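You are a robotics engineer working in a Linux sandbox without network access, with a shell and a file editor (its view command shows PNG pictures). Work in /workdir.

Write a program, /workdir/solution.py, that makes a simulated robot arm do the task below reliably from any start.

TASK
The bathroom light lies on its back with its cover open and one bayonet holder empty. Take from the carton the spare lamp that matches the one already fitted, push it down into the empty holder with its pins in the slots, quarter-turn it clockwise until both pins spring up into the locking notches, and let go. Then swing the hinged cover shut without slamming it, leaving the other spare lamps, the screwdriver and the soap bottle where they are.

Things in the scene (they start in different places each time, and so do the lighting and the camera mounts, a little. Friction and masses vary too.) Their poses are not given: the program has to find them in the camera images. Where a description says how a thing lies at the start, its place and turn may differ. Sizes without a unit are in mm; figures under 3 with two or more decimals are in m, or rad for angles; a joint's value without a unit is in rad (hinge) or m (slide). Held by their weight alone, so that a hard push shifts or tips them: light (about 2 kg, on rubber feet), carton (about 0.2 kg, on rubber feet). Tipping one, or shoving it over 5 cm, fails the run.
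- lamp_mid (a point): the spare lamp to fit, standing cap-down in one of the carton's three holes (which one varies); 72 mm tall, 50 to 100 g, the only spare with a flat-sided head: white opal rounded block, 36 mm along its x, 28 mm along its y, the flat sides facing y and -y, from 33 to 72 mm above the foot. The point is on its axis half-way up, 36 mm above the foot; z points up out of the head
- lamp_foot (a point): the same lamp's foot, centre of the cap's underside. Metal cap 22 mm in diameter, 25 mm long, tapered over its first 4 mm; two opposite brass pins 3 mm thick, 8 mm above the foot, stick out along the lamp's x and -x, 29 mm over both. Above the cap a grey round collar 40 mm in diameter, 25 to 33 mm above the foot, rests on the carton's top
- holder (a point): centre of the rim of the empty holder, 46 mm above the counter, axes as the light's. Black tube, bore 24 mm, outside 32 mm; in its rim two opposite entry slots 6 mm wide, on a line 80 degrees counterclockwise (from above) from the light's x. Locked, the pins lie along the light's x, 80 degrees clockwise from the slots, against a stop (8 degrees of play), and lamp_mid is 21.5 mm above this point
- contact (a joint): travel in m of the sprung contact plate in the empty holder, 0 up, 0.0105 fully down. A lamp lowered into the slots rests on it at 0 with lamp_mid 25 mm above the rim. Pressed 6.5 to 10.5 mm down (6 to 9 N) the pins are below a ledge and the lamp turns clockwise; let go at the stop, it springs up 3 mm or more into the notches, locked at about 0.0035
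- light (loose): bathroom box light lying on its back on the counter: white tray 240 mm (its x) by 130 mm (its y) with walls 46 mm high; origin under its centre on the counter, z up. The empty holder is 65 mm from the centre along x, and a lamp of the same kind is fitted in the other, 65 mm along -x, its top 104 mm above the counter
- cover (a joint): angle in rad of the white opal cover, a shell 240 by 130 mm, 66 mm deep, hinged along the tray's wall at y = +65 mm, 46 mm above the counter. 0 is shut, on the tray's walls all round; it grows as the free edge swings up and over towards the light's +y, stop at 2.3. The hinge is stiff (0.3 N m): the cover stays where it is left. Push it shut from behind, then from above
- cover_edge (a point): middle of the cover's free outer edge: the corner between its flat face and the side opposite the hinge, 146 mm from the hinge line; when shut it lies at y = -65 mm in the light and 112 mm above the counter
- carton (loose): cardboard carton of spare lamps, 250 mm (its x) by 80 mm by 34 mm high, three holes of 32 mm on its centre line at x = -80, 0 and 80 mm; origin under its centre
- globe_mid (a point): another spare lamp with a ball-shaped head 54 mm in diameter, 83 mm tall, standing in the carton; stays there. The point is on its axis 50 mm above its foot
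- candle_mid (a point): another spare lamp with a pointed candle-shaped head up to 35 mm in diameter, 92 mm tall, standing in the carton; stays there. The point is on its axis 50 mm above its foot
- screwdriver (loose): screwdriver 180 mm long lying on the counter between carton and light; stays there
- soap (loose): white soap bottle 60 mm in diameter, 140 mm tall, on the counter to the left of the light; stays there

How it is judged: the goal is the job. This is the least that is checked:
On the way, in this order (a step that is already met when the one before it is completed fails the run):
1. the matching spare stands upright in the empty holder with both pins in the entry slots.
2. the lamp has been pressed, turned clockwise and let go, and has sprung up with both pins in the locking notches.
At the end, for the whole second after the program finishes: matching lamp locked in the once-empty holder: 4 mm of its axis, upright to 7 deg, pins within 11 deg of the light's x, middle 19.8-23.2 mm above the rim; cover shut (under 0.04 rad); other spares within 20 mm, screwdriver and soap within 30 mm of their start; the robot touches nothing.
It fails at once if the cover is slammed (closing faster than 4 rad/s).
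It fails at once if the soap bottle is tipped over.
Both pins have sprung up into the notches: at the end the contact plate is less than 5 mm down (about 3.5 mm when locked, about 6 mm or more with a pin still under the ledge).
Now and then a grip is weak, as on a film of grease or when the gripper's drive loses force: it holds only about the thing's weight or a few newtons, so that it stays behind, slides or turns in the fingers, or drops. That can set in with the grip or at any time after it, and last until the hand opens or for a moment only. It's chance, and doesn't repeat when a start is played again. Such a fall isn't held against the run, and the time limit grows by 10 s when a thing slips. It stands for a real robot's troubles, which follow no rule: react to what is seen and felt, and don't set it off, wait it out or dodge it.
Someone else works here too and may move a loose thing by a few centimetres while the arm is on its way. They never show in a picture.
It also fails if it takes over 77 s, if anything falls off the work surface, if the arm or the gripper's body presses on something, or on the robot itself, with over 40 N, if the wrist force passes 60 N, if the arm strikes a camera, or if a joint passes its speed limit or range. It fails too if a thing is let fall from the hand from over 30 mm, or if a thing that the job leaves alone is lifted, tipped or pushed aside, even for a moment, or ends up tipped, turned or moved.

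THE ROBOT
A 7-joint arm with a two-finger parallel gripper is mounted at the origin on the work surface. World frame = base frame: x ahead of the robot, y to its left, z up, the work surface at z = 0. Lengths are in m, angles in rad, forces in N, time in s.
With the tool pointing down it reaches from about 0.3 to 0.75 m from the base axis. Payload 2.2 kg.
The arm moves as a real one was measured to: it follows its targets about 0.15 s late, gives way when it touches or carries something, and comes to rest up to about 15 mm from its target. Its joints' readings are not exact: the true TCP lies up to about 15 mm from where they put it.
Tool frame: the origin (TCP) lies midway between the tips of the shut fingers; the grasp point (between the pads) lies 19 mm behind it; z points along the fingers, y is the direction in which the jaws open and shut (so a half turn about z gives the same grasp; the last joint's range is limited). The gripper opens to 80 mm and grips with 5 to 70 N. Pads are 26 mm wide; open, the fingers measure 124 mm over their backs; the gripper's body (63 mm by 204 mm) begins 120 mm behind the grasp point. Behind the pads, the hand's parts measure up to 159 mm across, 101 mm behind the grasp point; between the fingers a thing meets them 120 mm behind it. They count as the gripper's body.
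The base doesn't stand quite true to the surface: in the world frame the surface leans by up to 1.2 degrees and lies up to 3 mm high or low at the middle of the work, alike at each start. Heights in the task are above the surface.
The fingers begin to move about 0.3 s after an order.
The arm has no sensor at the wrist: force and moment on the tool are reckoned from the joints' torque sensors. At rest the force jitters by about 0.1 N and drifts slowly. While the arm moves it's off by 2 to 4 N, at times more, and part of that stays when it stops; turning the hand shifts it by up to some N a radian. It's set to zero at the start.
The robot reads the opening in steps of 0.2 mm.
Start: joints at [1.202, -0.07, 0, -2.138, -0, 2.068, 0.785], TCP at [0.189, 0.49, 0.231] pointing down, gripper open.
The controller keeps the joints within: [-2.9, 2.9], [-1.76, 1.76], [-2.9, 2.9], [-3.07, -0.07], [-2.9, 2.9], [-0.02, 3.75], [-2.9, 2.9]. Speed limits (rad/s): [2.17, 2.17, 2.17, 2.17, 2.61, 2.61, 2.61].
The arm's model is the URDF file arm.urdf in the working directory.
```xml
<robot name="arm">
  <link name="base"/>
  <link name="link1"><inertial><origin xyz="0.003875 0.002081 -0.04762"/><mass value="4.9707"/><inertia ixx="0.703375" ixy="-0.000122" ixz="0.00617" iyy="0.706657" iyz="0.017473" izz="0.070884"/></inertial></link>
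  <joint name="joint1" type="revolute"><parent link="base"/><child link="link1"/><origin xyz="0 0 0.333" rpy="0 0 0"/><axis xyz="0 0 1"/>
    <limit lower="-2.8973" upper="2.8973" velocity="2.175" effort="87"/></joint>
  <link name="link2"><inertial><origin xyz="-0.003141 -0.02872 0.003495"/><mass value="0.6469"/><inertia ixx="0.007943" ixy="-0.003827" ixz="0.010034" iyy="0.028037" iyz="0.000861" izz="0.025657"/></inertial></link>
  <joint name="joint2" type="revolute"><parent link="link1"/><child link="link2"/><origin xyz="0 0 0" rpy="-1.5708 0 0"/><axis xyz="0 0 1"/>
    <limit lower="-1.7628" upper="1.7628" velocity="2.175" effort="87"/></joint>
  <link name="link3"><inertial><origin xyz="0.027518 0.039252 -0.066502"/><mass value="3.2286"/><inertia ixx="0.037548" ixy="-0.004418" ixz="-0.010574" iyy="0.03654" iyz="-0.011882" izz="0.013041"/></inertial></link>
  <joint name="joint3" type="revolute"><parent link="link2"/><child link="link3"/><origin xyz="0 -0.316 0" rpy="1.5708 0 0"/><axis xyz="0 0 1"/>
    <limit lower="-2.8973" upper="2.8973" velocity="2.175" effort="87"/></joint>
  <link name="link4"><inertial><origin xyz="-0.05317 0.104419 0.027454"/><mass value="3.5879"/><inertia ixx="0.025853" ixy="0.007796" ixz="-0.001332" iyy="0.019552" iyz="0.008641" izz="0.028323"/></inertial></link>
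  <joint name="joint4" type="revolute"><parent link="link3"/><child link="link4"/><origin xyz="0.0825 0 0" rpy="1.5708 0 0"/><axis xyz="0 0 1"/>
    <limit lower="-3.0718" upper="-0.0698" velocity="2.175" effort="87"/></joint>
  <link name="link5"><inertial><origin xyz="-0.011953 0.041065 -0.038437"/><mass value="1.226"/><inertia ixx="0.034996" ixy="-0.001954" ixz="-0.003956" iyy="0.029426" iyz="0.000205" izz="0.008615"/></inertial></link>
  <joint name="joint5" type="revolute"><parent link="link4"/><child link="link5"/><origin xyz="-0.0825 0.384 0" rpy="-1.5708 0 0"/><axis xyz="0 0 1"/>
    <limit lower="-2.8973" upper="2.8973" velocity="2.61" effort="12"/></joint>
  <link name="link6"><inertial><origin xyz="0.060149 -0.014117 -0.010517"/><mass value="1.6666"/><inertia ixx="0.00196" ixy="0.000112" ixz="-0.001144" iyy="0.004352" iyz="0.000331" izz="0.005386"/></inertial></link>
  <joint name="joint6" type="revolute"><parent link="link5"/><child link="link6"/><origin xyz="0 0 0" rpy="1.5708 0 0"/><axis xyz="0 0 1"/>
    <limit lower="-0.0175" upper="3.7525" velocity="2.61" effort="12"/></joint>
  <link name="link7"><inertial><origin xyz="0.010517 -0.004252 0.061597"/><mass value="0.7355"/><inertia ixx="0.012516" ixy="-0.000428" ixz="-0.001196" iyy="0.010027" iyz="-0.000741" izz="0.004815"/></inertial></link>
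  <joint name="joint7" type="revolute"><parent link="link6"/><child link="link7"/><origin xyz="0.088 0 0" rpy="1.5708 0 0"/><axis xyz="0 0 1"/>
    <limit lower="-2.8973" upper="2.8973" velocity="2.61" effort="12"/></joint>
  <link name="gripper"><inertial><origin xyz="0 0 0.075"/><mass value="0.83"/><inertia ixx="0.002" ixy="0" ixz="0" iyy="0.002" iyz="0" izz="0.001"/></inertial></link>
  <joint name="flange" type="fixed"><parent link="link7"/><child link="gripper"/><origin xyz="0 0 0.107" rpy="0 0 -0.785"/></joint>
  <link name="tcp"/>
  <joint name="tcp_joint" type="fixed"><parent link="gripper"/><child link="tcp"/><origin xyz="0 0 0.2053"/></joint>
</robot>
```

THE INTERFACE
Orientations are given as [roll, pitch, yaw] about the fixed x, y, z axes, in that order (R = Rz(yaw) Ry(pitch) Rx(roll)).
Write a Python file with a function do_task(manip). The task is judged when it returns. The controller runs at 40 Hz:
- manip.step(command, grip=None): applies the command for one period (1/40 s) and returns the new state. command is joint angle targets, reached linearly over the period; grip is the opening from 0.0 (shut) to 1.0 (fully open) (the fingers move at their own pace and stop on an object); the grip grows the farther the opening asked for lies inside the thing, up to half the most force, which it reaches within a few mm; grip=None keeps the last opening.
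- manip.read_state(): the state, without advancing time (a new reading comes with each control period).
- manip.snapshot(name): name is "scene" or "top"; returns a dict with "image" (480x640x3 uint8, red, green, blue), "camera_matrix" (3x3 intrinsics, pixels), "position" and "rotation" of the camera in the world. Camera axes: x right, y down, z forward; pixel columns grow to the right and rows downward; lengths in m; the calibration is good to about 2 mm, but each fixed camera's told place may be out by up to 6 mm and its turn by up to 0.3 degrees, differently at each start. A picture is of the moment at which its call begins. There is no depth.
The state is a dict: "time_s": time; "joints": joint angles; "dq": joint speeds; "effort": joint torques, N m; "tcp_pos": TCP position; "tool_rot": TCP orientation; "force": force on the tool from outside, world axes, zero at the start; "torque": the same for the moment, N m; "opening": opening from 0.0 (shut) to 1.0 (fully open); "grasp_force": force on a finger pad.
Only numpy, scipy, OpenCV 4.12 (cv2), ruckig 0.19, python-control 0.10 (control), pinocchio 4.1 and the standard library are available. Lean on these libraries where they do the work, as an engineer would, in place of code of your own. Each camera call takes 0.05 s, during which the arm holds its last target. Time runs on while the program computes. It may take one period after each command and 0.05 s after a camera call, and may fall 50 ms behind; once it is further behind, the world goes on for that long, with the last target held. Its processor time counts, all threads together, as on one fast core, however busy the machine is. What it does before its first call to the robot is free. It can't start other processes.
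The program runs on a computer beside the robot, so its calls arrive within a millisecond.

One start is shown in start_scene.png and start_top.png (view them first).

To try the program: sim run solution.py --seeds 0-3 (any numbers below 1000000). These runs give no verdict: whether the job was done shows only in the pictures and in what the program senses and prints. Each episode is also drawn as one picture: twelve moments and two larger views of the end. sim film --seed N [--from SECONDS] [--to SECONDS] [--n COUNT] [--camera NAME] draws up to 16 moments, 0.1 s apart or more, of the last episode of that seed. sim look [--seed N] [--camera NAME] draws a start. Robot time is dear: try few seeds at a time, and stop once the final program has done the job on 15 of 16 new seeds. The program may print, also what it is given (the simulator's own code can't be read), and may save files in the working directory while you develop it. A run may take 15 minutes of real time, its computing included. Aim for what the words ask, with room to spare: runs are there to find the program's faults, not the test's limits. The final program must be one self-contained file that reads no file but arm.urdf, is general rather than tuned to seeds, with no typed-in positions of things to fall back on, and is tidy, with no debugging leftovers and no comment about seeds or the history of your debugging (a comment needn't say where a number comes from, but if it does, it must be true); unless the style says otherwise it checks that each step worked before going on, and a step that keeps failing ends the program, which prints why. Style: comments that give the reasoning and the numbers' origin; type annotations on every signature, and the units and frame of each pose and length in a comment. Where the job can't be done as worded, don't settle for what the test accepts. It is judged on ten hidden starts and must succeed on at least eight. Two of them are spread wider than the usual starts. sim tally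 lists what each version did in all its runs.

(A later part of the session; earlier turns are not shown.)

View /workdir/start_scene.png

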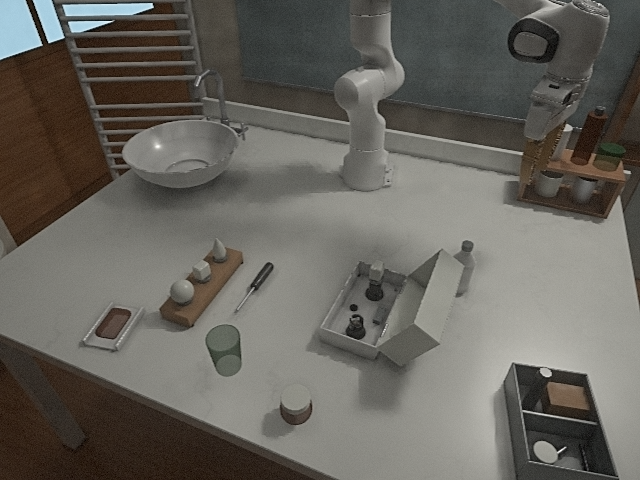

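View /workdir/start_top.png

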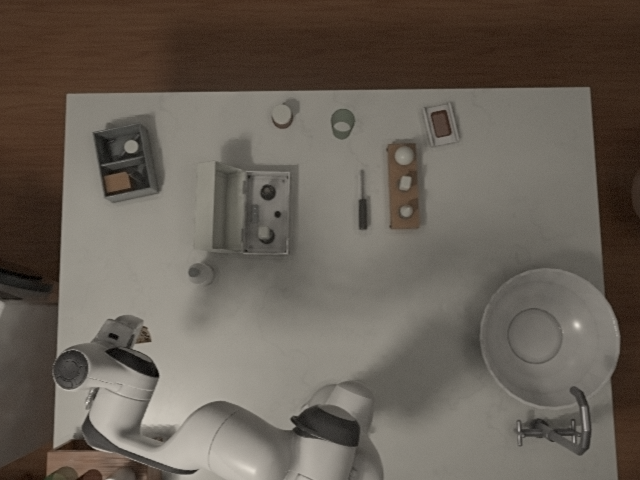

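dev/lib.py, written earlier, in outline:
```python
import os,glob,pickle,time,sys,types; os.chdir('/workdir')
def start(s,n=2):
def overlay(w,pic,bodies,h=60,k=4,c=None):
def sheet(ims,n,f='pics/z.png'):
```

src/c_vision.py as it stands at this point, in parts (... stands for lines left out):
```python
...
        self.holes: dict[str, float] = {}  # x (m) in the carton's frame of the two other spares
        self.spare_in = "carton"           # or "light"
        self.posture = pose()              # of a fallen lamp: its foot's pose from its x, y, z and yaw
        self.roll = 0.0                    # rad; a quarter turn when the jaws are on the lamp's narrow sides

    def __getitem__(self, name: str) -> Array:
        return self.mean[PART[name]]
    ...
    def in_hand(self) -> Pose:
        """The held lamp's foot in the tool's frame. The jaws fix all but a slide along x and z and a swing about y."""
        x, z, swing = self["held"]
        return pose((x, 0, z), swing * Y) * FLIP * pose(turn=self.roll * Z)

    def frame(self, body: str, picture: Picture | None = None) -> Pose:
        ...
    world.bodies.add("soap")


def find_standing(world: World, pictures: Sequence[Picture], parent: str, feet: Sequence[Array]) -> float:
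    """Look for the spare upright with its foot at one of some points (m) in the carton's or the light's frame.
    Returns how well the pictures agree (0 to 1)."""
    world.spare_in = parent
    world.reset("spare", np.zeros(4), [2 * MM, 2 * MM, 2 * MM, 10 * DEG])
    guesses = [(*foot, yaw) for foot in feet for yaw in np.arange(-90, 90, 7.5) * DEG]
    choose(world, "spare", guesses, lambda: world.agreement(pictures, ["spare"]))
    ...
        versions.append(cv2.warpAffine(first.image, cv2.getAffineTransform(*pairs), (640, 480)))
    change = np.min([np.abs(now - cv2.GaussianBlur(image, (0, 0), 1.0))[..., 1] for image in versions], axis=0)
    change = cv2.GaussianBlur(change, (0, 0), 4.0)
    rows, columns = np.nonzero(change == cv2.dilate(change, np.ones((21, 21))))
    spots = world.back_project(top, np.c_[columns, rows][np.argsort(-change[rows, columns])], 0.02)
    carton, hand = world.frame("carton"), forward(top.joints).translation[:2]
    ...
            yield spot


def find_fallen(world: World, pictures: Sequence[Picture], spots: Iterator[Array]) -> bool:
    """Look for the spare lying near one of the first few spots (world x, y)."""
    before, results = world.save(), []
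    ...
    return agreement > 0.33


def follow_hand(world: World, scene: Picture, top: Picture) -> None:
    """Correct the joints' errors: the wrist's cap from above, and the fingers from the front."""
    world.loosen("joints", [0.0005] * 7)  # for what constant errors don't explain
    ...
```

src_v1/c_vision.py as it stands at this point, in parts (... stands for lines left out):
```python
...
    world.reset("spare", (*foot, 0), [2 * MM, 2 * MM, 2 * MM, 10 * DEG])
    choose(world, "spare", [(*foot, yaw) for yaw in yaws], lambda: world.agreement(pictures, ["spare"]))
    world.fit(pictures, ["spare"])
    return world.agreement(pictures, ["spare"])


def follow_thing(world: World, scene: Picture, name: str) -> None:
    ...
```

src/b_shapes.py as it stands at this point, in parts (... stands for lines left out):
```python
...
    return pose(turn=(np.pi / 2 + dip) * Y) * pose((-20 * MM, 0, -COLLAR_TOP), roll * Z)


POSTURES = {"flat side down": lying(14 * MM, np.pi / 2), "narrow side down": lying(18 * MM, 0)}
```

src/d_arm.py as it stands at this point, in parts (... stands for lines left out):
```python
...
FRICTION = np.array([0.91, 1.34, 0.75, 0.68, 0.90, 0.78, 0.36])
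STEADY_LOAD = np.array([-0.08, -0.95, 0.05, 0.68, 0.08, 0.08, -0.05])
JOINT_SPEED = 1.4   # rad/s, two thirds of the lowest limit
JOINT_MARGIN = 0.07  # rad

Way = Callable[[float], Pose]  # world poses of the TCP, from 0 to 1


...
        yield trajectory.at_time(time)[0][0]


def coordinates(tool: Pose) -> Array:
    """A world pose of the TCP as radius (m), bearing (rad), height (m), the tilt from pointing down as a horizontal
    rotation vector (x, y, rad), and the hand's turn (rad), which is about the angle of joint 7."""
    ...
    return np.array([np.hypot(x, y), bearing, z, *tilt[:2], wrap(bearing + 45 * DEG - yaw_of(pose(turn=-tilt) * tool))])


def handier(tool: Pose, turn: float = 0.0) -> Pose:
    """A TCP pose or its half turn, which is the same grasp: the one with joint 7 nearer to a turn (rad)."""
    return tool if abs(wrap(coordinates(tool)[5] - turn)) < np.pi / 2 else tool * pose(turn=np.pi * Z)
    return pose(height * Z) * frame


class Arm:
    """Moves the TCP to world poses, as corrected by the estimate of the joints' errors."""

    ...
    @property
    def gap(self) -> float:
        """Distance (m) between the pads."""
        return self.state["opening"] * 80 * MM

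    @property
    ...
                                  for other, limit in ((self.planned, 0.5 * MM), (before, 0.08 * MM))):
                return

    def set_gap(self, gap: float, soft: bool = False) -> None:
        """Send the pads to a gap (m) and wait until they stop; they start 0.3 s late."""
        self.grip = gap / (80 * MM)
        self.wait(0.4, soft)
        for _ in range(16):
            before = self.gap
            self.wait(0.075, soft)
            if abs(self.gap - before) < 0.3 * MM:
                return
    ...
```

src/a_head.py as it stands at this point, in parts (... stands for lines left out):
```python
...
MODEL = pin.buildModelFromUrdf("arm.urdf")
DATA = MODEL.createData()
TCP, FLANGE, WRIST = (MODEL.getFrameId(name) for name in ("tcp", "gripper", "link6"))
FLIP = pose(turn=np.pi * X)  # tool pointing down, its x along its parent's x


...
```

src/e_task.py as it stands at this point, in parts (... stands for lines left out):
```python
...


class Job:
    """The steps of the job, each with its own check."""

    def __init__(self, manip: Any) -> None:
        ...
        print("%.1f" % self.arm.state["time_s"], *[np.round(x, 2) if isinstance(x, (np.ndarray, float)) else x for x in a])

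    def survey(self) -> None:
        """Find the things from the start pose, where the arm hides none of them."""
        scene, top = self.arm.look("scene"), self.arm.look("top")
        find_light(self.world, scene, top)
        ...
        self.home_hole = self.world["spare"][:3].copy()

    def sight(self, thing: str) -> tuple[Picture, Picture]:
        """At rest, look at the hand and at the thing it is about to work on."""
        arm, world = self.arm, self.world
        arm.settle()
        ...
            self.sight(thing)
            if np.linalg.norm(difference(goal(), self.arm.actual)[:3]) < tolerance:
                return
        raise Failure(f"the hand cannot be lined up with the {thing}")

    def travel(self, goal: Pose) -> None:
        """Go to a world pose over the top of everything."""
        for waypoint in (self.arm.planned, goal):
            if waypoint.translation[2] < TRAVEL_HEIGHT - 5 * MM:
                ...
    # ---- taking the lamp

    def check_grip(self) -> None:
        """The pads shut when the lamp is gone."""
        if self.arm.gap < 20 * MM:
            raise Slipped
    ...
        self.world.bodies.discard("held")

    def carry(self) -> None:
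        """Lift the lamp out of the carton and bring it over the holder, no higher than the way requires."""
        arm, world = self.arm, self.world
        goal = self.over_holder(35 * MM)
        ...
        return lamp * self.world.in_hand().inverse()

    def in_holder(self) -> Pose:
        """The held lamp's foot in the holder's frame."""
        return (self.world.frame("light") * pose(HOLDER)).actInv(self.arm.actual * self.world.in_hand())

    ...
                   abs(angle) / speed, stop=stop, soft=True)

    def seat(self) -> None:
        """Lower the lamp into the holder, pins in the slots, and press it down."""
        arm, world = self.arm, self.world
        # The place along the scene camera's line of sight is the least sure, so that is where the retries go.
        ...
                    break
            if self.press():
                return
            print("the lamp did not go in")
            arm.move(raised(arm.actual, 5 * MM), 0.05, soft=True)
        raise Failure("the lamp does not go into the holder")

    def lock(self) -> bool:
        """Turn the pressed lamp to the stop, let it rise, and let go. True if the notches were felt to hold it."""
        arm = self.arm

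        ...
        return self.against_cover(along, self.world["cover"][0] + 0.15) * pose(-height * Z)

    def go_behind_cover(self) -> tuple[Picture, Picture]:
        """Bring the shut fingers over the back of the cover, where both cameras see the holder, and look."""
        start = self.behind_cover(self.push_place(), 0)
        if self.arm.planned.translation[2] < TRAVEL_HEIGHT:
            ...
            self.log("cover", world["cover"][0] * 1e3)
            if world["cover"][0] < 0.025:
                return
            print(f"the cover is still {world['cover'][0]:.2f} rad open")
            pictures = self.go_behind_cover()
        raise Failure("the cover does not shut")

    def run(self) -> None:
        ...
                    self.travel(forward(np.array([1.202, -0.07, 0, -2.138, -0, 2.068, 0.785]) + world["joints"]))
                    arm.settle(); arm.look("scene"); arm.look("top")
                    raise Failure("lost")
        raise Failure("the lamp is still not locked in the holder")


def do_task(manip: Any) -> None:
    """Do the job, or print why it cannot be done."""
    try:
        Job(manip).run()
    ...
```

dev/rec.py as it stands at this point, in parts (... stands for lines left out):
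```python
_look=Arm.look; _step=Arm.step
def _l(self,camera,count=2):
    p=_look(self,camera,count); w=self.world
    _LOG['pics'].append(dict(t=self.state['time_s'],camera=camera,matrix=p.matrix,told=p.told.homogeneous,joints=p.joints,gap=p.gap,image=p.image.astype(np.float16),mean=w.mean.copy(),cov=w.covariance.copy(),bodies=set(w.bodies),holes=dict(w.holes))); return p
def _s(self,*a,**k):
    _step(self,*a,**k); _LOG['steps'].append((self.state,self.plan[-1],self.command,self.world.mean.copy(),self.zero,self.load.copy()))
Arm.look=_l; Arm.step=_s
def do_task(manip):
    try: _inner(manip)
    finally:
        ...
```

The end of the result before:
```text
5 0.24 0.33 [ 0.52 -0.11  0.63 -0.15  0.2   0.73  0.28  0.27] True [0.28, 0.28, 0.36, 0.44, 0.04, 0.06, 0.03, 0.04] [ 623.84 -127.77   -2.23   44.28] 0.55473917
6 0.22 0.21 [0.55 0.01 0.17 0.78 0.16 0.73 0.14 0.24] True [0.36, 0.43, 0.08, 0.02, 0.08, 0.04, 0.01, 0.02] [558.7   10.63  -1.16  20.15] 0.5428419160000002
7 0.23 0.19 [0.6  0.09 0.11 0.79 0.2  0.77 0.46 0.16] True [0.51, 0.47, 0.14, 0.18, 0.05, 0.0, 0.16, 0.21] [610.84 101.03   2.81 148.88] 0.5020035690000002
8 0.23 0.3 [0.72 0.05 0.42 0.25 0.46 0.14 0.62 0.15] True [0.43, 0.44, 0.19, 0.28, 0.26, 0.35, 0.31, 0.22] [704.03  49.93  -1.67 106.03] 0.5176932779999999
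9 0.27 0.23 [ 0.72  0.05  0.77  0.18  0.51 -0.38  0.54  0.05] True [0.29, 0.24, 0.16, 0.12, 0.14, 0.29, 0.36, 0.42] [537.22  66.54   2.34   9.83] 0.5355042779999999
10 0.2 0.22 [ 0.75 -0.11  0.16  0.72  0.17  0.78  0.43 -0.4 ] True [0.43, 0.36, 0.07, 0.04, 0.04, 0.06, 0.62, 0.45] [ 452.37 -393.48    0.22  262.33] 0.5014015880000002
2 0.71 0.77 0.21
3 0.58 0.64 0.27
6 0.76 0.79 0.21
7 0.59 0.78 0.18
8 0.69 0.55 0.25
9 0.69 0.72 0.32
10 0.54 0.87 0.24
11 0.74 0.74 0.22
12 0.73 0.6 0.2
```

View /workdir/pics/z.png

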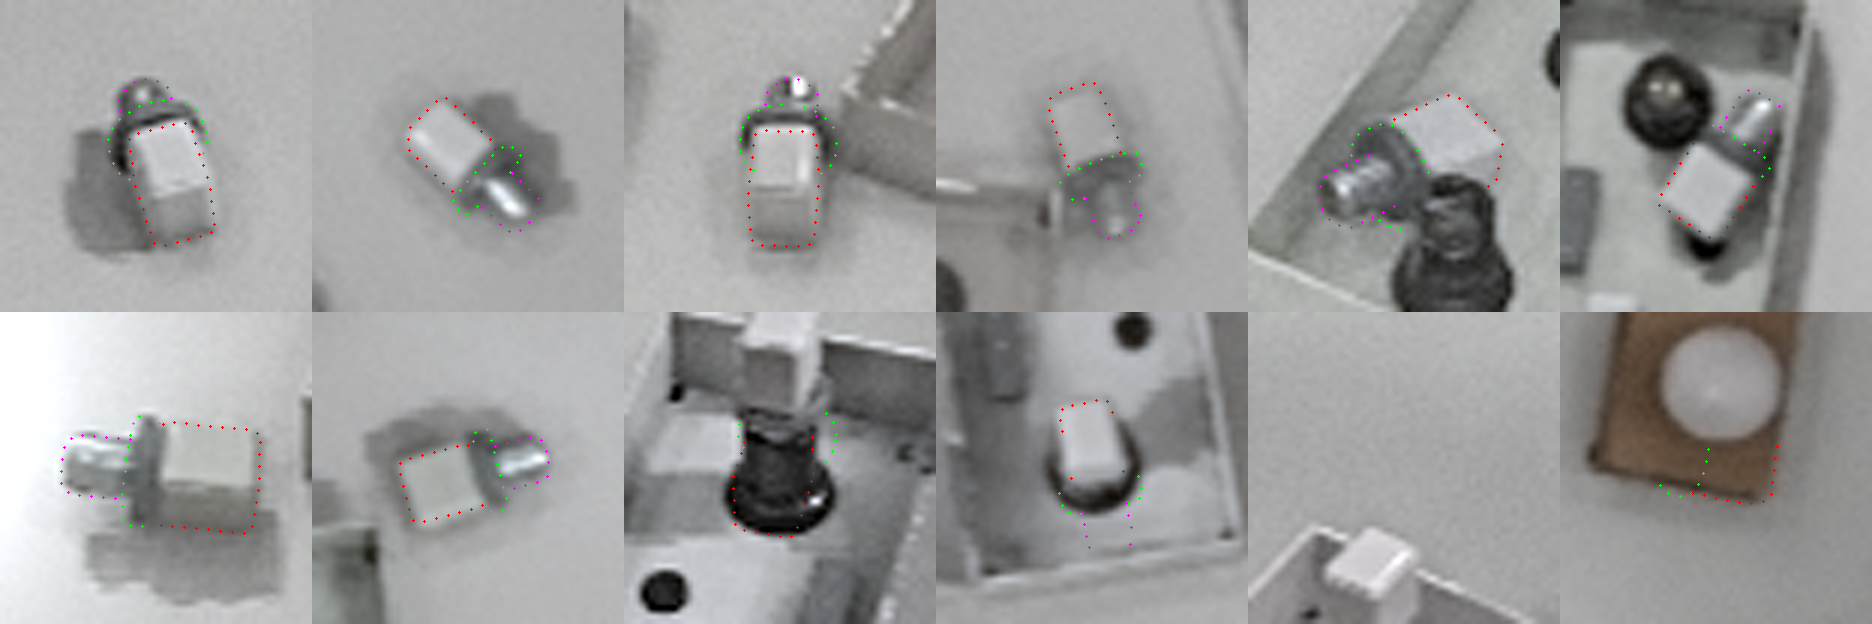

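```bash
cd /workdir; python3 - <<'E'
s=open('src/c_vision.py').read()
a=s.index("def find_fallen"); b=s.index("def follow_hand")
s=s[:a]+'''def find_fallen(world: World, pictures: Sequence[Picture], spot: Array) -> bool:
    """Look for the spare lying on its side near a world x, y."""
    before, results = world.save(), []
    for posture in (FLAT_SIDE_DOWN, NARROW_SIDE_DOWN):
        world.posture, guesses = posture, []
        for yaw in np.arange(0, 360, 15) * DEG:
            world.reset("spare", (*spot, 0, yaw))
            score, shift = world.scan(pictures, "fallen", 21 * MM, 3 * MM)
            guesses.append((score, *(spot + shift), 0, yaw))
        world.reset("spare", max(guesses)[1:], [4 * MM, 4 * MM, 2 * MM, 10 * DEG])
        world.fit(pictures, ["fallen"])
        axis = apply(world.frame("fallen"), box([0], [0], (5, 30, 50, 65)) * MM)
        agreement = world.agreement(pictures, ["fallen"])
        # Wrong matches reached 0.35 in recorded pictures, or more where they overlapped something else.
        if agreement > 0.36 and world.clearance(axis).min() > 5 * MM:
            results.append((agreement, posture, world.save()))
        world.restore(before)
    if results:
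        _, world.posture, estimate = max(results, key=lambda result: result[0])
        world.restore(estimate)
    return bool(results)


'''+s[b:]
s=s.replace("np.nonzero(change == cv2.dilate(change, np.ones((21, 21))))","np.nonzero((change == cv2.dilate(change, np.ones((21, 21)))) & (change > 0.03))")
s=s.replace('''parent: str, feet: Sequence[Array]) -> float:
    """Look for the spare upright with its foot at one of some points (m) in the carton's or the light's frame.
    Returns how well the pictures agree (0 to 1)."""
    world.spare_in = parent
''','''parent: str, feet: Sequence[Array]) -> bool:
    """Look for the spare upright with its foot at one of some points (m) in the carton's or the light's frame."""
    before, world.spare_in = world.save(), parent
    world.bodies.discard("spare")
''').replace('''    return world.agreement(pictures, ["spare"])
''','''    if world.agreement(pictures, ["spare"]) < 0.43:  # measured: up to 0.33 without it, from 0.54 with it
        world.restore(before)
        return False
    world.bodies.add("spare")
    return True
''')
open('src/c_vision.py','w').write(s)
s=open('src/b_shapes.py').read()
s=s.replace('''POSTURES = {"flat side down": lying(14 * MM, np.pi / 2), "narrow side down": lying(18 * MM, 0)}''','''FLAT_SIDE_DOWN, NARROW_SIDE_DOWN = lying(14 * MM, np.pi / 2), lying(18 * MM, 0)''')
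open('src/b_shapes.py','w').write(s)
s=open('src/d_arm.py').read()
s=s.replace('''    def set_gap(self, gap: float, soft: bool = False) -> None:
        """Send the pads to a gap (m) and wait until they stop; they start 0.3 s late."""
        self.grip = gap / (80 * MM)
        self.wait(0.4, soft)
        for _ in range(16):
            before = self.gap
            self.wait(0.075, soft)''','''    def order_gap(self, gap: float) -> None:
        """Send the pads to a gap (m) from the next period on."""
        self.grip = gap / FULL_GAP

    def set_gap(self, gap: float) -> None:
        """Send the pads to a gap (m) and wait, giving way, until they stop; they start 0.3 s late."""
        self.order_gap(gap)
        self.wait(0.4, soft=True)
        for _ in range(16):
            before = self.gap
            self.wait(0.075, soft=True)''').replace('self.state["opening"] * 80 * MM','self.state["opening"] * FULL_GAP')
open('src/d_arm.py','w').write(s)
s=open('src/c_vision.py').read().replace('state["opening"] * 80 * MM','state["opening"] * FULL_GAP'); open('src/c_vision.py','w').write(s)
s=open('src/a_head.py').read().replace('''FLIP = pose''','''FULL_GAP = 80 * MM            # between the pads
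FLIP = pose''').replace("FULL_GAP = 80 * MM            #","FULL_GAP = 80 * MM           #"); open('src/a_head.py','w').write(s)
E
cat > src/e_task.py <<'E'
# ---------------------------------------------------------------------------------------------- righting a fallen lamp

# Points (m, tool frame) on the hand: the fingers as far open as they get round a fallen lamp, and the bulk behind.
FALLEN_GAP = 52 * MM
FINGER_POINTS = np.array([(x, side * (FALLEN_GAP / MM / 2 + y), z) for x in (-13, 0, 13) for side in (-1, 1)
                          for z in range(0, -125, -10) for y in (0, min(-0.53 * z, 40))]) * MM
BULK_POINTS = np.vstack([box((-32, 0, 32), np.linspace(-102, 102, 9), (-139, -172, -205)),
                         turned([(60, z) for z in (-240, -290, -340, -390)])[::3]]) * MM


def is_free(world: World, joints: Array, stops: Sequence[Pose]) -> Array | None:
    """The joint angles (rad) after visiting some world poses, or None if out of reach or in collision on the way."""
    for start, goal in itertools.pairwise([forward(joints), *stops]):
        try:
            path = joint_path(between(start, goal), joints)
        except Failure:
            return None
        joints, tools = path[-1], [forward(angles) for angles in path[1::2]]
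        elbows = np.array([forward(angles, WRIST).translation for angles in path[1::2]])
        for points, margin in ((np.vstack([apply(tool, FINGER_POINTS) for tool in tools]), 1.5 * MM),
                               (np.vstack([apply(tool, BULK_POINTS) for tool in tools]), 12 * MM), (elbows, 90 * MM)):
            if world.clearance(points).min() < margin:
                return None
    return joints


def fallen_grasp(world: World, tilt: float) -> Pose:
    """The TCP's world pose on the fallen lamp's head, the hand leaning over the head's end by a tilt (rad).
    The fingertips' corners stay 4 mm from the collar and from the floor."""
    floor = world.frame("fallen") * world.posture.inverse()
    return floor * pose((4 * MM + 13 * MM * np.cos(tilt), 0, 4 * MM + 13 * MM * np.sin(tilt)), tilt * Y) * FLIP


def leaning_in_hole(world: World, hole: float, heading: float, lean: float) -> Pose:
    """World pose of a lamp in the carton's hole at x = hole (m) that leans on its collar's edge, towards a world
    heading (rad). The frame's x points that way. Let go, it drops upright, its weight being inside that edge."""
    carton = world.frame("carton")
    edge = carton * pose((hole, 0, CARTON_TOP), (heading - yaw_of(carton)) * Z) * pose(21 * MM * X, lean * Y)
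    return edge * pose(np.array([-20, 0, -25]) * MM)


@dataclass
class Righting:
    """How to stand a fallen lamp up: the hand leans one way to grip it, and the other way to set it down (rad)."""
    tilt: float     # of the hand at the grasp
    flip: float     # half a turn of the hand, or none
    heading: float  # world direction in which the lamp leans in the hole
    lean: float

    def grasp(self, world: World) -> Pose:
        """The TCP's world pose at the grasp."""
        return fallen_grasp(world, self.tilt) * pose(turn=self.flip * Z)

    def lamp_in_hand(self, world: World) -> Pose:
        """The lamp's foot in the tool's frame, with its x towards the side that lay on the floor."""
        roll = np.pi / 2 if world.posture is FLAT_SIDE_DOWN else 0.0
        return self.grasp(world).actInv(world.frame("fallen")) * pose(turn=-roll * Z)

    def release(self, world: World, hole: float, in_hand: Pose, back: float = 0.0) -> Pose:
        """The TCP's world pose with the lamp in the hole, or drawn back from there along its axis (m)."""
        return leaning_in_hole(world, hole, self.heading, self.lean) * pose(back * Z) * in_hand.inverse()


def way_to_grasp(grasp: Pose) -> list[Pose]:
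    """World poses that lead to a tilted grasp: upright at the travelling height, then 50 mm back along the fingers."""
    standoff = grasp * pose(-50 * MM * Z)
    return [pose((*standoff.translation[:2], TRAVEL_HEIGHT), yaw_of(pose(turn=-tilt_of(grasp)) * grasp) * Z) * FLIP,
            standoff]


def way_to_hole(grasp: Pose, standoff: Pose) -> list[Pose]:
    """World poses from a grasp to a standoff by the carton, at a height where the lamp clears the other lamps."""
    return [at_height(grasp, 0.16), at_height(standoff, 0.16), standoff]


def plan_righting(world: World, joints: Array, hole: float) -> Righting:
    """The most evenly shared tilts that the arm can reach without touching the known things."""
    towards_light = np.sign(np.cross(world.frame("carton").translation, world.frame("light").translation)[2])
    for tilt, flip in itertools.product(np.array([45, 35, 25, 15, 5]) * DEG, (0, np.pi)):
        plan = Righting(tilt, flip, 0.0, 0.0)
        grasp, in_hand = plan.grasp(world), plan.lamp_in_hand(world)
        gripping = is_free(world, joints, [*way_to_grasp(grasp), grasp])
        if gripping is None:
            continue
        bearing = coordinates(world.frame("carton") * pose(hole * X) * FLIP)[1]
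        # The hand leans towards the base or the light's side: what stands beyond the carton is not known.
        for plan.lean, swing in itertools.product(np.array([15, 25]) * DEG, np.array([0, 30, 60, 90, 120]) * DEG):
            plan.heading = bearing - towards_light * swing
            release = plan.release(world, hole, in_hand)
            stops = [*way_to_hole(grasp, plan.release(world, hole, in_hand, 40 * MM)), release]
            if is_free(world, gripping, stops + way_to_grasp(release)[::-1]) is not None:
                return plan
    raise Failure("the fallen lamp lies where the hand cannot grip it and stand it up")


# ---------------------------------------------------------------------------------------------- the job

TRIES = 4
OPEN_GAP = 60 * MM  # 16 mm to spare on each side of the lamp, and clear of its neighbours


class Slipped(Exception):
    """The lamp is not, or is no longer, between the fingers."""


class Job:
    """The steps of the job, each with its own check."""

    def __init__(self, manip: Any) -> None:
        """Find the things from the start pose, where the arm hides none of them."""
        self.world = world = World()
        self.arm = Arm(manip, world)
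        self.start_joints = self.arm.plan[-1]
        scene, self.first_top = self.arm.look("scene"), self.arm.look("top")
        find_light(world, scene, self.first_top)
        find_carton(world, scene, self.first_top)
        find_spare(world, scene, self.first_top)
        find_soap(world, [scene, self.first_top])
        self.first_places = {name: world.frame(name) for name in ("light", "carton")}
        self.hole = min(HOLES, key=lambda x: abs(x - world["spare"][0]))  # m along the carton's x

    def run(self) -> None:
        """Fit the lamp, starting again from wherever it is after a slip, and shut the cover."""
        for _ in range(TRIES):
            try:
                self.grasp()
                if self.world.spare_in == "carton":
                    self.carry()
                    self.seat()
                elif not self.press():
                    self.seat()
                felt_locked = self.lock()
                pictures = self.go_behind_cover()
                if not self.see_in_holder(pictures):
                    raise Slipped
                # The camera gives the turn to about 5 degrees and the height to 1.5 mm: enough to confirm the touch.
                height, turn = self.world["spare"][2] - HOLDER[2], wrap(self.world["spare"][3], np.pi)
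                if felt_locked and abs(turn) < 20 * DEG and abs(height - LOCKED) < 3 * MM:
                    print(f"the lamp is locked, {turn / DEG:.0f} degrees from the light's x")
                    self.shut_cover(pictures[0])
                    return
                print("the lamp may not be locked: gripping it again")
            except Slipped:
                print("the lamp is not in the hand")
                self.recover()
        raise Failure("the lamp is still not locked in the holder")

    # ---- moving and looking

    def sight(self, thing: str) -> tuple[Picture, Picture]:
        """At rest, look at the hand and at the thing it is about to work on."""
        self.arm.settle()
        scene, top = self.arm.look("scene"), self.arm.look("top", 1)
        follow_hand(self.world, scene, top)
        follow_thing(self.world, scene, thing)
        if "held" in self.world.bodies:
            self.check_grip()
            follow_held(self.world, scene)
        return scene, top

    def line_up(self, thing: str, goal: Callable[[], Pose], tolerance: float) -> None:
        """Go to a world pose and look, until the look leaves the hand within a tolerance (m) of that pose."""
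        for _ in range(TRIES):
            self.arm.move(goal(), 0.2)
            self.sight(thing)
            if np.linalg.norm(difference(goal(), self.arm.actual)[:3]) < tolerance:
                return
        raise Failure(f"the hand cannot be lined up with the {thing}")

    def travel(self, goal: Pose) -> None:
        """Go to a world pose over the top of everything."""
        for stop in (self.arm.planned, goal):
            if stop.translation[2] < TRAVEL_HEIGHT - 5 * MM:
                self.arm.move(at_height(stop, TRAVEL_HEIGHT))
        self.arm.move(goal)

    def pushing(self, force: float) -> Callable[[], bool]:
        """A stop condition: the tool is held up with more than a force (N)."""
        return lambda: self.arm.wrench[2] > force

    def blocked(self, force: float) -> Callable[[], bool]:
        """A stop condition: the tool is pushed any way with more than a force (N)."""
        return lambda: np.linalg.norm(self.arm.wrench[:3]) > force

    # ---- taking the lamp

    def check_grip(self) -> None:
        """The pads shut when the lamp is gone."""
        if self.arm.gap < 20 * MM:
            raise Slipped

    def on_flats(self) -> bool:
        """Whether the gap is the 28 mm between the lamp's flat sides, less up to 2 mm for the give of the pads."""
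        return 24 * MM < self.arm.gap < 30 * MM

    def over_spare(self, height: float) -> Pose:
        """The TCP's world pose at a height (m) above the grasp of the upright spare."""
        room_to_turn = -SLOT_TURN / 2 if self.world.spare_in == "light" else 0.0
        return handier(self.world.frame("spare") * pose((GRIP_HEIGHT + height) * Z) * FLIP, room_to_turn)

    def grasp(self) -> None:
        """Grip the upright spare by its flat sides, in the carton or in the holder."""
        arm, world = self.arm, self.world
        arm.order_gap(OPEN_GAP)
        self.travel(self.over_spare(80 * MM))  # the fingertips are 27 mm above the tallest spare
        self.sight(world.spare_in)
        arm.move(self.over_spare(70 * MM), 0.2)
        self.line_up(world.spare_in, lambda: self.over_spare(45 * MM), 4 * MM)  # 12 mm above the lamp's top
        arm.move(self.over_spare(40 * MM))
        arm.tare()
        if arm.move(self.over_spare(0), 0.07, self.pushing(7)):
            arm.settle()
            arm.set_gap(0)
        if not self.on_flats():
            raise Slipped
        foot = arm.actual.actInv(world.frame("spare")).translation
        world.reset("held", (foot[0], foot[2], 0))
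        world.bodies ^= {"spare", "held"}

    def let_go(self, gap: float = OPEN_GAP) -> None:
        """Take the strain out of the arm, which would otherwise spring, and open the pads to a gap (m)."""
        self.arm.move(self.arm.actual, 0.05, soft=True)
        self.arm.set_gap(gap)
        self.world.bodies.discard("held")

    def carry(self) -> None:
        """Lift the lamp out of the carton and bring it over the holder, no higher than the way requires."""
        arm, world = self.arm, self.world
        goal = self.over_holder(35 * MM)
        way = between(arm.planned, goal)
        track = np.array([way(share).translation[:2] for share in np.linspace(0, 1, 40)])
        lamps = [world.frame(name).translation for name in world.holes] + [world.frame("light").act(-HOLDER)]
        # The collar and a globe take 47 mm between their axes, and the light may be moved meanwhile.
        if min(np.linalg.norm(track - lamp[:2], axis=1).min() for lamp in lamps) < 75 * MM:
            goal = raised(goal, 45 * MM)  # over the other lamps, which are up to 104 mm high
        arm.move(at_height(arm.planned, goal.translation[2]), 0.2)
        self.check_grip()
        arm.move(goal)
        self.check_grip()
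        self.sight("light")
        if np.linalg.norm(difference(self.over_holder(0), arm.planned)[:2]) > 10 * MM:
            arm.move(at_height(self.over_holder(0), arm.planned.translation[2]), 0.2)

    # ---- fitting it

    def over_holder(self, height: float, aside: float = 0.0) -> Pose:
        """The TCP's world pose with the pins over the slots and the foot at a height (m) above the rim,
        shifted aside (m) along the light's x."""
        lamp = self.world.frame("light") * pose(HOLDER + aside * X + height * Z, SLOT_TURN * Z)
        lamp = handier(lamp * FLIP, -SLOT_TURN / 2) * FLIP  # leaves joint 7 room for the turn
        return lamp * self.world.in_hand().inverse()

    def in_holder(self) -> Pose:
        """The held lamp's foot in the holder's frame."""
        return (self.world.frame("light") * pose(HOLDER)).actInv(self.arm.actual * self.world.in_hand())

    def foot_height(self) -> float:
        """Height (m) of the held lamp's foot above the holder's rim."""
        return self.in_holder().translation[2]

    def press(self) -> bool:
        """Press with about 13 N, of which the plate takes 9 N. True if the lamp is then well down in the holder."""
        arm = self.arm
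        arm.move(raised(arm.planned, -45 * MM), 0.025, self.pushing(11), soft=True)  # the lag adds 2 N
        arm.wait(0.2, soft=True)
        self.check_grip()
        # In a weak grip the fingers slide down until the collar stops them. If that could explain the depth, look.
        if self.foot_height() + self.world["held"][1] - COLLAR_TOP < ON_PLATE:
            return True
        follow_held(self.world, arm.look("scene"))
        return self.foot_height() < (PRESSED + ON_PLATE) / 2

    def twist(self, angle: float, stop: Callable[[], bool] | None = None) -> bool:
        """Turn the lamp counterclockwise by an angle (rad), at 0.8 rad/s, still pressing. False if cut short."""
        start, axis = self.arm.planned, self.world.frame("light").rotation[:, 2]
        pivot = pose((start * self.world.in_hand()).translation)
        return self.arm.follow(lambda share: pivot * pose(turn=share * angle * axis) * pivot.inverse() * start,
                               abs(angle) / 0.8, stop=stop, soft=True)

    def seat(self) -> None:
        """Lower the lamp into the holder, pins in the slots, and press it down."""
        arm = self.arm
        # The scene camera looks roughly along the light's x, so the place is least sure that way: retry to each side.
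        for aside in (0, 0, 2.5 * MM, -2.5 * MM):
            if self.foot_height() < 5 * MM:
                arm.move(arm.actual, 0.05, soft=True)
                if not arm.move(raised(arm.actual, 12 * MM - self.foot_height()), 0.04, self.blocked(12), soft=True):
                    self.let_go()
                    raise Slipped  # caught in the holder: see afresh how it stands
            self.line_up("light", lambda: self.over_holder(12 * MM), 2.5 * MM)
            arm.move(self.over_holder(9 * MM, aside))
            arm.tare()
            # Steer until the taper is in the bore, then let the bore steer, and rest on the plate before pressing.
            arm.move(self.over_holder(-3 * MM, aside), 0.025, self.pushing(5))
            arm.move(self.over_holder(ON_PLATE - 2 * MM, aside), 0.025, self.pushing(8), soft=True)
            arm.wait(0.25, soft=True)
            if self.press():
                return
            dropped_in = self.foot_height() - 3 * MM  # the pins may be on the rim beside the slots
            for angle in (10 * DEG, -20 * DEG, 10 * DEG):
                if not self.twist(angle, lambda: self.foot_height() < dropped_in):
                    break
            if self.press():
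                return
            print("the lamp did not go in")
        self.arm.move(self.arm.actual, 0.05, soft=True)
        raise Failure("the lamp does not go into the holder")

    def lock(self) -> bool:
        """Turn the pressed lamp to the stop, let it rise, and let go. True if the notches were felt to hold it."""
        arm = self.arm
        # The bore has centred the lamp: turn about where it is, and keep only the downward strain.
        arm.move(at_height(arm.actual, arm.planned.translation[2]), 0.05, soft=True)
        turn = wrap(yaw_of(self.in_holder()) - SLOT_TURN / 2, np.pi) + SLOT_TURN / 2
        # The lamp twists in the pads, so the stop shows only as 0.04 N m a degree (measured), less than the reading
        # drifts. Go 6 degrees past it, then take that twist out again so that the pins don't rub as they rise.
        self.twist(STOP_TURN - 6 * DEG - turn, lambda: not self.on_flats())
        arm.wait(0.2, soft=True)
        bottom = self.foot_height()
        self.twist(9 * DEG)

        def rise() -> float:
            return self.foot_height() - bottom

        # Ease off, into a light pull. The pins rise 7 mm into the notches but 4 mm under the ledge, and the pads
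        # give 1.5 mm more (measured). In the slots, or in a weak grip, nothing stops the hand.
        arm.move(raised(arm.planned, 45 * MM), 0.025, lambda: arm.wrench[2] < -4 or rise() > 11 * MM, soft=True)
        arm.wait(0.2, soft=True)
        locked = 6.7 * MM < rise() < 11 * MM and self.on_flats()
        if rise() >= 11 * MM:
            arm.move(raised(arm.actual, 7 * MM - rise()), 0.03, self.pushing(6), soft=True)
        self.let_go()
        return locked

    def see_in_holder(self, pictures: Sequence[Picture]) -> bool:
        """Look for the spare upright in the holder, at any depth."""
        return find_standing(self.world, pictures, "light", [HOLDER + z * Z for z in (LOCKED, ON_PLATE, ON_PINS)])

    # ---- after a slip

    def recover(self) -> None:
        """Find the lamp again, from the start pose, and see to it that it stands in the carton or the holder."""
        arm, world = self.arm, self.world
        world.bodies -= {"spare", "held"}
        arm.set_gap(OPEN_GAP)
        for _ in range(TRIES):
            self.travel(forward(self.start_joints + world["joints"]))
            arm.settle()
            pictures = scene, top = arm.look("scene"), arm.look("top")
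            for name in self.first_places:
                follow_thing(world, scene, name)
            if find_standing(world, pictures, "carton", [(self.hole, 0, SPARE_FOOT)]) or self.see_in_holder(pictures):
                return
            spots = itertools.islice(changes(world, top, self.first_top, self.first_places), 4)
            if not any(find_fallen(world, pictures, spot) for spot in spots):
                raise Failure("the lamp is neither upright in the carton or the holder nor seen lying on its side")
            print("the lamp has fallen: standing it up in the carton")
            if self.stand_up() and self.see_in_carton():
                return
        raise Failure("the fallen lamp cannot be stood up")

    def see_in_carton(self) -> bool:
        """Look for the spare upright in its hole, from the front only, as the arm is over it."""
        self.arm.settle()
        return find_standing(self.world, [self.arm.look("scene")], "carton", [(self.hole, 0, SPARE_FOOT)])

    def stand_up(self) -> bool:
        """Grip the fallen lamp and set it back in its hole. False if it got away again."""
        arm, world = self.arm, self.world
        plan = plan_righting(world, arm.plan[-1] + world["joints"], self.hole)
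        arm.order_gap(FALLEN_GAP)
        for stop in way_to_grasp(plan.grasp(world)):
            arm.move(stop)
        self.sight("light")
        arm.move(plan.grasp(world) * pose(-40 * MM * Z))
        arm.tare()
        arm.move(plan.grasp(world), 0.06, self.blocked(9))
        arm.wait(0.3, soft=True)
        arm.set_gap(0)
        if 24 * MM < arm.gap < 38 * MM:
            # The gap tells better than the cameras which side it lay on.
            world.posture = NARROW_SIDE_DOWN if self.on_flats() else FLAT_SIDE_DOWN
            in_hand = arm.actual.actInv(plan.grasp(world)) * plan.lamp_in_hand(world)
            in_hand.translation = in_hand.translation * (1, 0, 1)  # the jaws have centred it
            for stop in way_to_hole(arm.planned, plan.release(world, self.hole, in_hand, 40 * MM)):
                arm.move(stop, 0.3)
            self.sight("carton")
            if arm.gap > 20 * MM:
                arm.move(plan.release(world, self.hole, in_hand, 32 * MM))
                arm.tare()
                arm.move(plan.release(world, self.hole, in_hand), 0.03, self.pushing(5))
                arm.wait(0.2, soft=True)
        held = arm.gap > 20 * MM
        self.let_go(FALLEN_GAP)
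        for stop in way_to_grasp(arm.planned)[::-1]:
            arm.move(stop, 0.3)
        return held

    # ---- the cover

    def against_cover(self, along: float, angle: float) -> Pose:
        """The TCP's world pose with a corner of the shut fingertips on the cover's face at a hinge angle (rad).

        The corner is 20 mm from the free edge, at x = along (m) in the light's frame. It moves on the face's own arc,
        so it need not slide. The fingers push with their flat side, tilted to get under the overhanging face.
        """
        light = self.world.frame("light")
        corner = light * pose(HINGE + along * X, -angle * X) * pose((0, -110 * MM, 66 * MM))
        lean = np.clip(1.5 * (light.act(along * X)[0] - 0.52), 0, 0.35)  # rad towards the base, to reach a far light
        turn = pose(turn=-0.2 * angle * X) * pose(turn=-lean * Y) * pose(turn=-np.pi / 2 * Z) * FLIP
        return Pose(light.rotation @ turn.rotation, corner.translation) * pose(-13 * MM * X) * pose(turn=np.pi * Z)

    def push_place(self) -> float:
        """Where to push along the cover (m, the light's x): as near its middle as is 90 mm from the soap's axis."""
        soap = self.world.frame("light").actInv(self.world.frame("soap")).translation
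        return max(np.linspace(-90, 90, 13) * MM, key=lambda x: min(abs(x - soap[0]), 90 * MM) - 0.1 * abs(x))

    def go_behind_cover(self) -> tuple[Picture, Picture]:
        """Bring the shut fingers over the back of the cover, where both cameras see the holder, and look."""
        arm = self.arm
        arm.move(at_height(arm.planned, TRAVEL_HEIGHT), 0.3)
        arm.order_gap(0)
        arm.move(at_height(self.against_cover(self.push_place(), self.world["cover"][0] + 0.15), TRAVEL_HEIGHT))
        return self.sight("light")

    def shut_cover(self, scene: Picture) -> None:
        """Swing the cover shut at 0.8 rad/s, a fifth of a slam, press it home, and check by eye."""
        arm, world = self.arm, self.world
        for _ in range(TRIES):
            world["soap"][:] += world.scan([scene], "soap", 48 * MM, 3 * MM)[1]  # it may have been moved
            along, angle = self.push_place(), world["cover"][0] + 0.15  # start 17 mm behind the face
            start = self.against_cover(along, angle)
            arm.move(start * pose(-70 * MM * Z), 0.3)
            arm.tare()
            # The hinge takes about 3 N at the fingertips, and the reading is out by up to 6 N on the way.
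            if arm.move(start, 0.15, self.blocked(16)) and arm.follow(
                    lambda share: self.against_cover(along, angle + share * (0.08 - angle)), angle / 0.8, 0.5,
                    self.blocked(16)):
                arm.tare()  # both are in the zero now, so what comes on top is the tray's walls
                arm.move(self.against_cover(along, -0.3), 0.03, self.pushing(6), soft=True)
                arm.wait(0.2, soft=True)
            arm.move(arm.actual * pose(-80 * MM * Z), 0.2)
            arm.settle()
            find_cover(world, [arm.look("scene")])
            if world["cover"][0] < 0.025:  # a shut cover reads up to 0.015 (measured)
                print("the cover is shut")
                return
            print(f"the cover is still {world['cover'][0]:.2f} rad open")
            scene = self.go_behind_cover()[0]
        raise Failure("the cover does not shut")


def do_task(manip: Any) -> None:
    """Do the job, or print why it cannot be done."""
    try:
        Job(manip).run()
    except Failure as failure:
        print("stopped:", failure)
E
python3 - <<'E'
s=open('/workdir/src/d_arm.py').read()
a=s.index("def coordinates"); b=s.index("def handier")
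s=s[:a]+'''def tilt_of(tool: Pose) -> Array:
    """The horizontal rotation vector (rad, world axes) that tilts a tool from pointing down to a world pose."""
    return np.cross(-Z, tool.rotation[:, 2]) / np.sinc(np.arccos(np.clip(-tool.rotation[2, 2], -1, 1)) / np.pi)


def coordinates(tool: Pose) -> Array:
    """A world pose of the TCP as radius (m), bearing (rad), height (m), the tilt's x and y (rad), and the hand's
    turn (rad), which is about the angle of joint 7."""
    (x, y, z), tilt = tool.translation, tilt_of(tool)
    bearing = np.arctan2(y, x)
    return np.array([np.hypot(x, y), bearing, z, *tilt[:2], wrap(bearing + 45 * DEG - yaw_of(pose(turn=-tilt) * tool))])


'''+s[b:]
s=s.replace('''class Arm:''','''def at_height(frame: Pose, height: float) -> Pose:
    """A world pose shifted up or down to a world z (m)."""
    return raised(frame, height - frame.translation[2])


class Arm:''').replace("JOINT_MARGIN = 0.07  # rad\n","JOINT_MARGIN = 0.07  # rad\nTRAVEL_HEIGHT = 0.22  # of the TCP; the cover's rim is at most 176 mm high\n")
open('/workdir/src/d_arm.py','w').write(s)
s=open('/workdir/src/c_vision.py').read()
s=s.replace("        self.roll = 0.0                    # rad; a quarter turn when the jaws are on the lamp's narrow sides\n","").replace(" * pose(turn=self.roll * Z)","")
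open('/workdir/src/c_vision.py','w').write(s)
s=open('/workdir/dev/rec.py').read()
s=s.replace("holes=dict(w.holes))","holes=dict(w.holes),extra=dict(spare_in=w.spare_in,posture=w.posture.homogeneous))")
s=s.replace("def do_task(manip):","""def _f(*a): print('   ',*[np.round(x,2) if isinstance(x,(np.ndarray,float)) else x for x in a])
def _wrap(name,info):
    fn=getattr(Job,name)
    def g(self,*a,**k):
        r=fn(self,*a,**k); _f('%.1f'%self.arm.state['time_s'],name,r if isinstance(r,(bool,np.bool_)) else '',*info(self)); return r
    setattr(Job,name,g)
np.set_printoptions(suppress=True)
_wrap('grasp',lambda j:(j.arm.gap*1e3,j.arm.wrench[:3]))
_wrap('press',lambda j:(j.in_holder().translation*1e3,j.arm.wrench[:3]))
_wrap('lock',lambda j:(j.in_holder().translation*1e3,))
_wrap('see_in_holder',lambda j:(j.world['spare']*[1e3,1e3,1e3,57.3],))
_wrap('see_in_carton',lambda j:(j.world['spare']*[1e3,1e3,1e3,57.3],))
_wrap('stand_up',lambda j:())
_wrap('recover',lambda j:())
_wrap('shut_cover',lambda j:(j.world['cover']*1e3,))
_pr=plan_righting
def plan_righting(*a):
    _f('fallen at',a[0]['spare']*[1e3,1e3,1e3,57.3]); p=_pr(*a); _f(np.degrees([p.tilt,p.flip,p.heading,p.lean])); return p
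def do_task(manip):""")
open('/workdir/dev/rec.py','w').write(s)
E
cat > dev/t10.py <<'E'
from lib import *
# planner coverage over random lying poses between carton and light
r=np.random.default_rng(0); ok=0;n=0;T=[];res=[]
for s in range(12):
    sc,tp=start(s); w=World()
    for f in (find_light,find_carton,find_spare): f(w,sc,tp)
    find_soap(w,[sc,tp]); hole=w['spare'][0]; a=w.frame('spare').translation; b=w.frame('light').act(HOLDER); w.bodies.discard('spare')
    for k in range(6):
        while True:
            p=(a+r.uniform(.2,1)*(b-a))[:2]+r.normal(0,.04,2); w.posture=[FLAT_SIDE_DOWN,NARROW_SIDE_DOWN][k%2]; w['spare'][:]=(*p,0,r.uniform(0,6.28))
            if w.clearance(apply(w.frame('fallen'),box([0],[0],(8,30,50,60))*MM)).min()>.012: break
        t=time.process_time(); n+=1; L=w.frame('light').actInv(np.r_[p,0]); tray=abs(L[0])<.12 and abs(L[1])<.065
        try: pl=plan_righting(w,sc.joints+w['joints'],hole); ok+=1; res.append((tray,*np.degrees([pl.tilt,pl.heading,pl.lean]).round()))
        except Failure: res.append((tray,None,p.round(2),round(w['spare'][3]/DEG)))
        T.append(time.process_time()-t)
print(ok,n,np.mean(T),np.max(T)); [print(*x) for x in res if x[1] is None]; print([tuple(map(int,x)) for x in res if x[1] is not None])
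E
OMP_NUM_THREADS=1 python3 dev/t10.py
```

```text
57 72 0.07436200648611119 0.22511218
False None [0.48 0.02] 129
False None [ 0.5  -0.07] 19
False None [ 0.61 -0.05] 6
False None [ 0.53 -0.32] 176
False None [ 0.64 -0.14] 51
False None [ 0.65 -0.07] 183
True None [ 0.69 -0.04] 358
False None [ 0.47 -0.17] 171
False None [0.55 0.05] 4
False None [ 0.65 -0.02] 39
False None [0.59 0.02] 127
False None [0.57 0.03] 31
False None [0.78 0.03] 207
False None [ 0.7  -0.14] 56
False None [ 0.61 -0.24] 17
[(0, 45, -59, 25), (0, 45, -29, 25), (0, 15, -89, 15), (0, 45, -59, 15), (0, 45, -27, 25), (1, 25, -87, 15), (0, 25, -87, 15), (0, 15, -87, 15), (0, 25, -87, 15), (0, 25, -98, 15), (0, 35, -38, 25), (0, 35, -38, 25), (0, 45, -38, 15), (0, 45, -38, 15), (0, 25, -63, 15), (0, 25, -123, 15), (0, 45, -33, 15), (0, 45, -33, 15), (0, 25, -63, 15), (0, 45, -22, 25), (0, 25, -82, 15), (0, 5, -142, 25), (0, 25, -82, 15), (0, 45, -57, 25), (0, 45, -57, 15), (0, 35, -87, 15), (0, 45, -57, 25), (0, 45, -57, 15), (0, 35, -81, 15), (0, 45, -21, 15), (0, 45, -51, 15), (0, 35, -21, 25), (0, 45, -21, 25), (0, 45, -51, 15), (0, 45, -47, 15), (0, 25, -77, 15), (0, 35, -77, 15), (0, 45, -33, 15), (0, 45, -33, 15), (0, 35, -33, 25), (0, 35, -33, 25), (0, 25, -93, 15), (0, 45, -61, 15), (0, 15, -61, 15), (0, 15, -61, 15), (0, 45, -61, 15), (0, 45, -61, 15), (0, 45, -36, 15), (0, 45, -36, 15), (0, 45, -36, 15), (0, 45, -36, 15), (0, 35, -34, 25), (0, 45, -34, 15), (0, 25, -64, 15), (0, 15, -64, 15), (0, 45, -34, 25), (0, 45, -34, 15)]
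```

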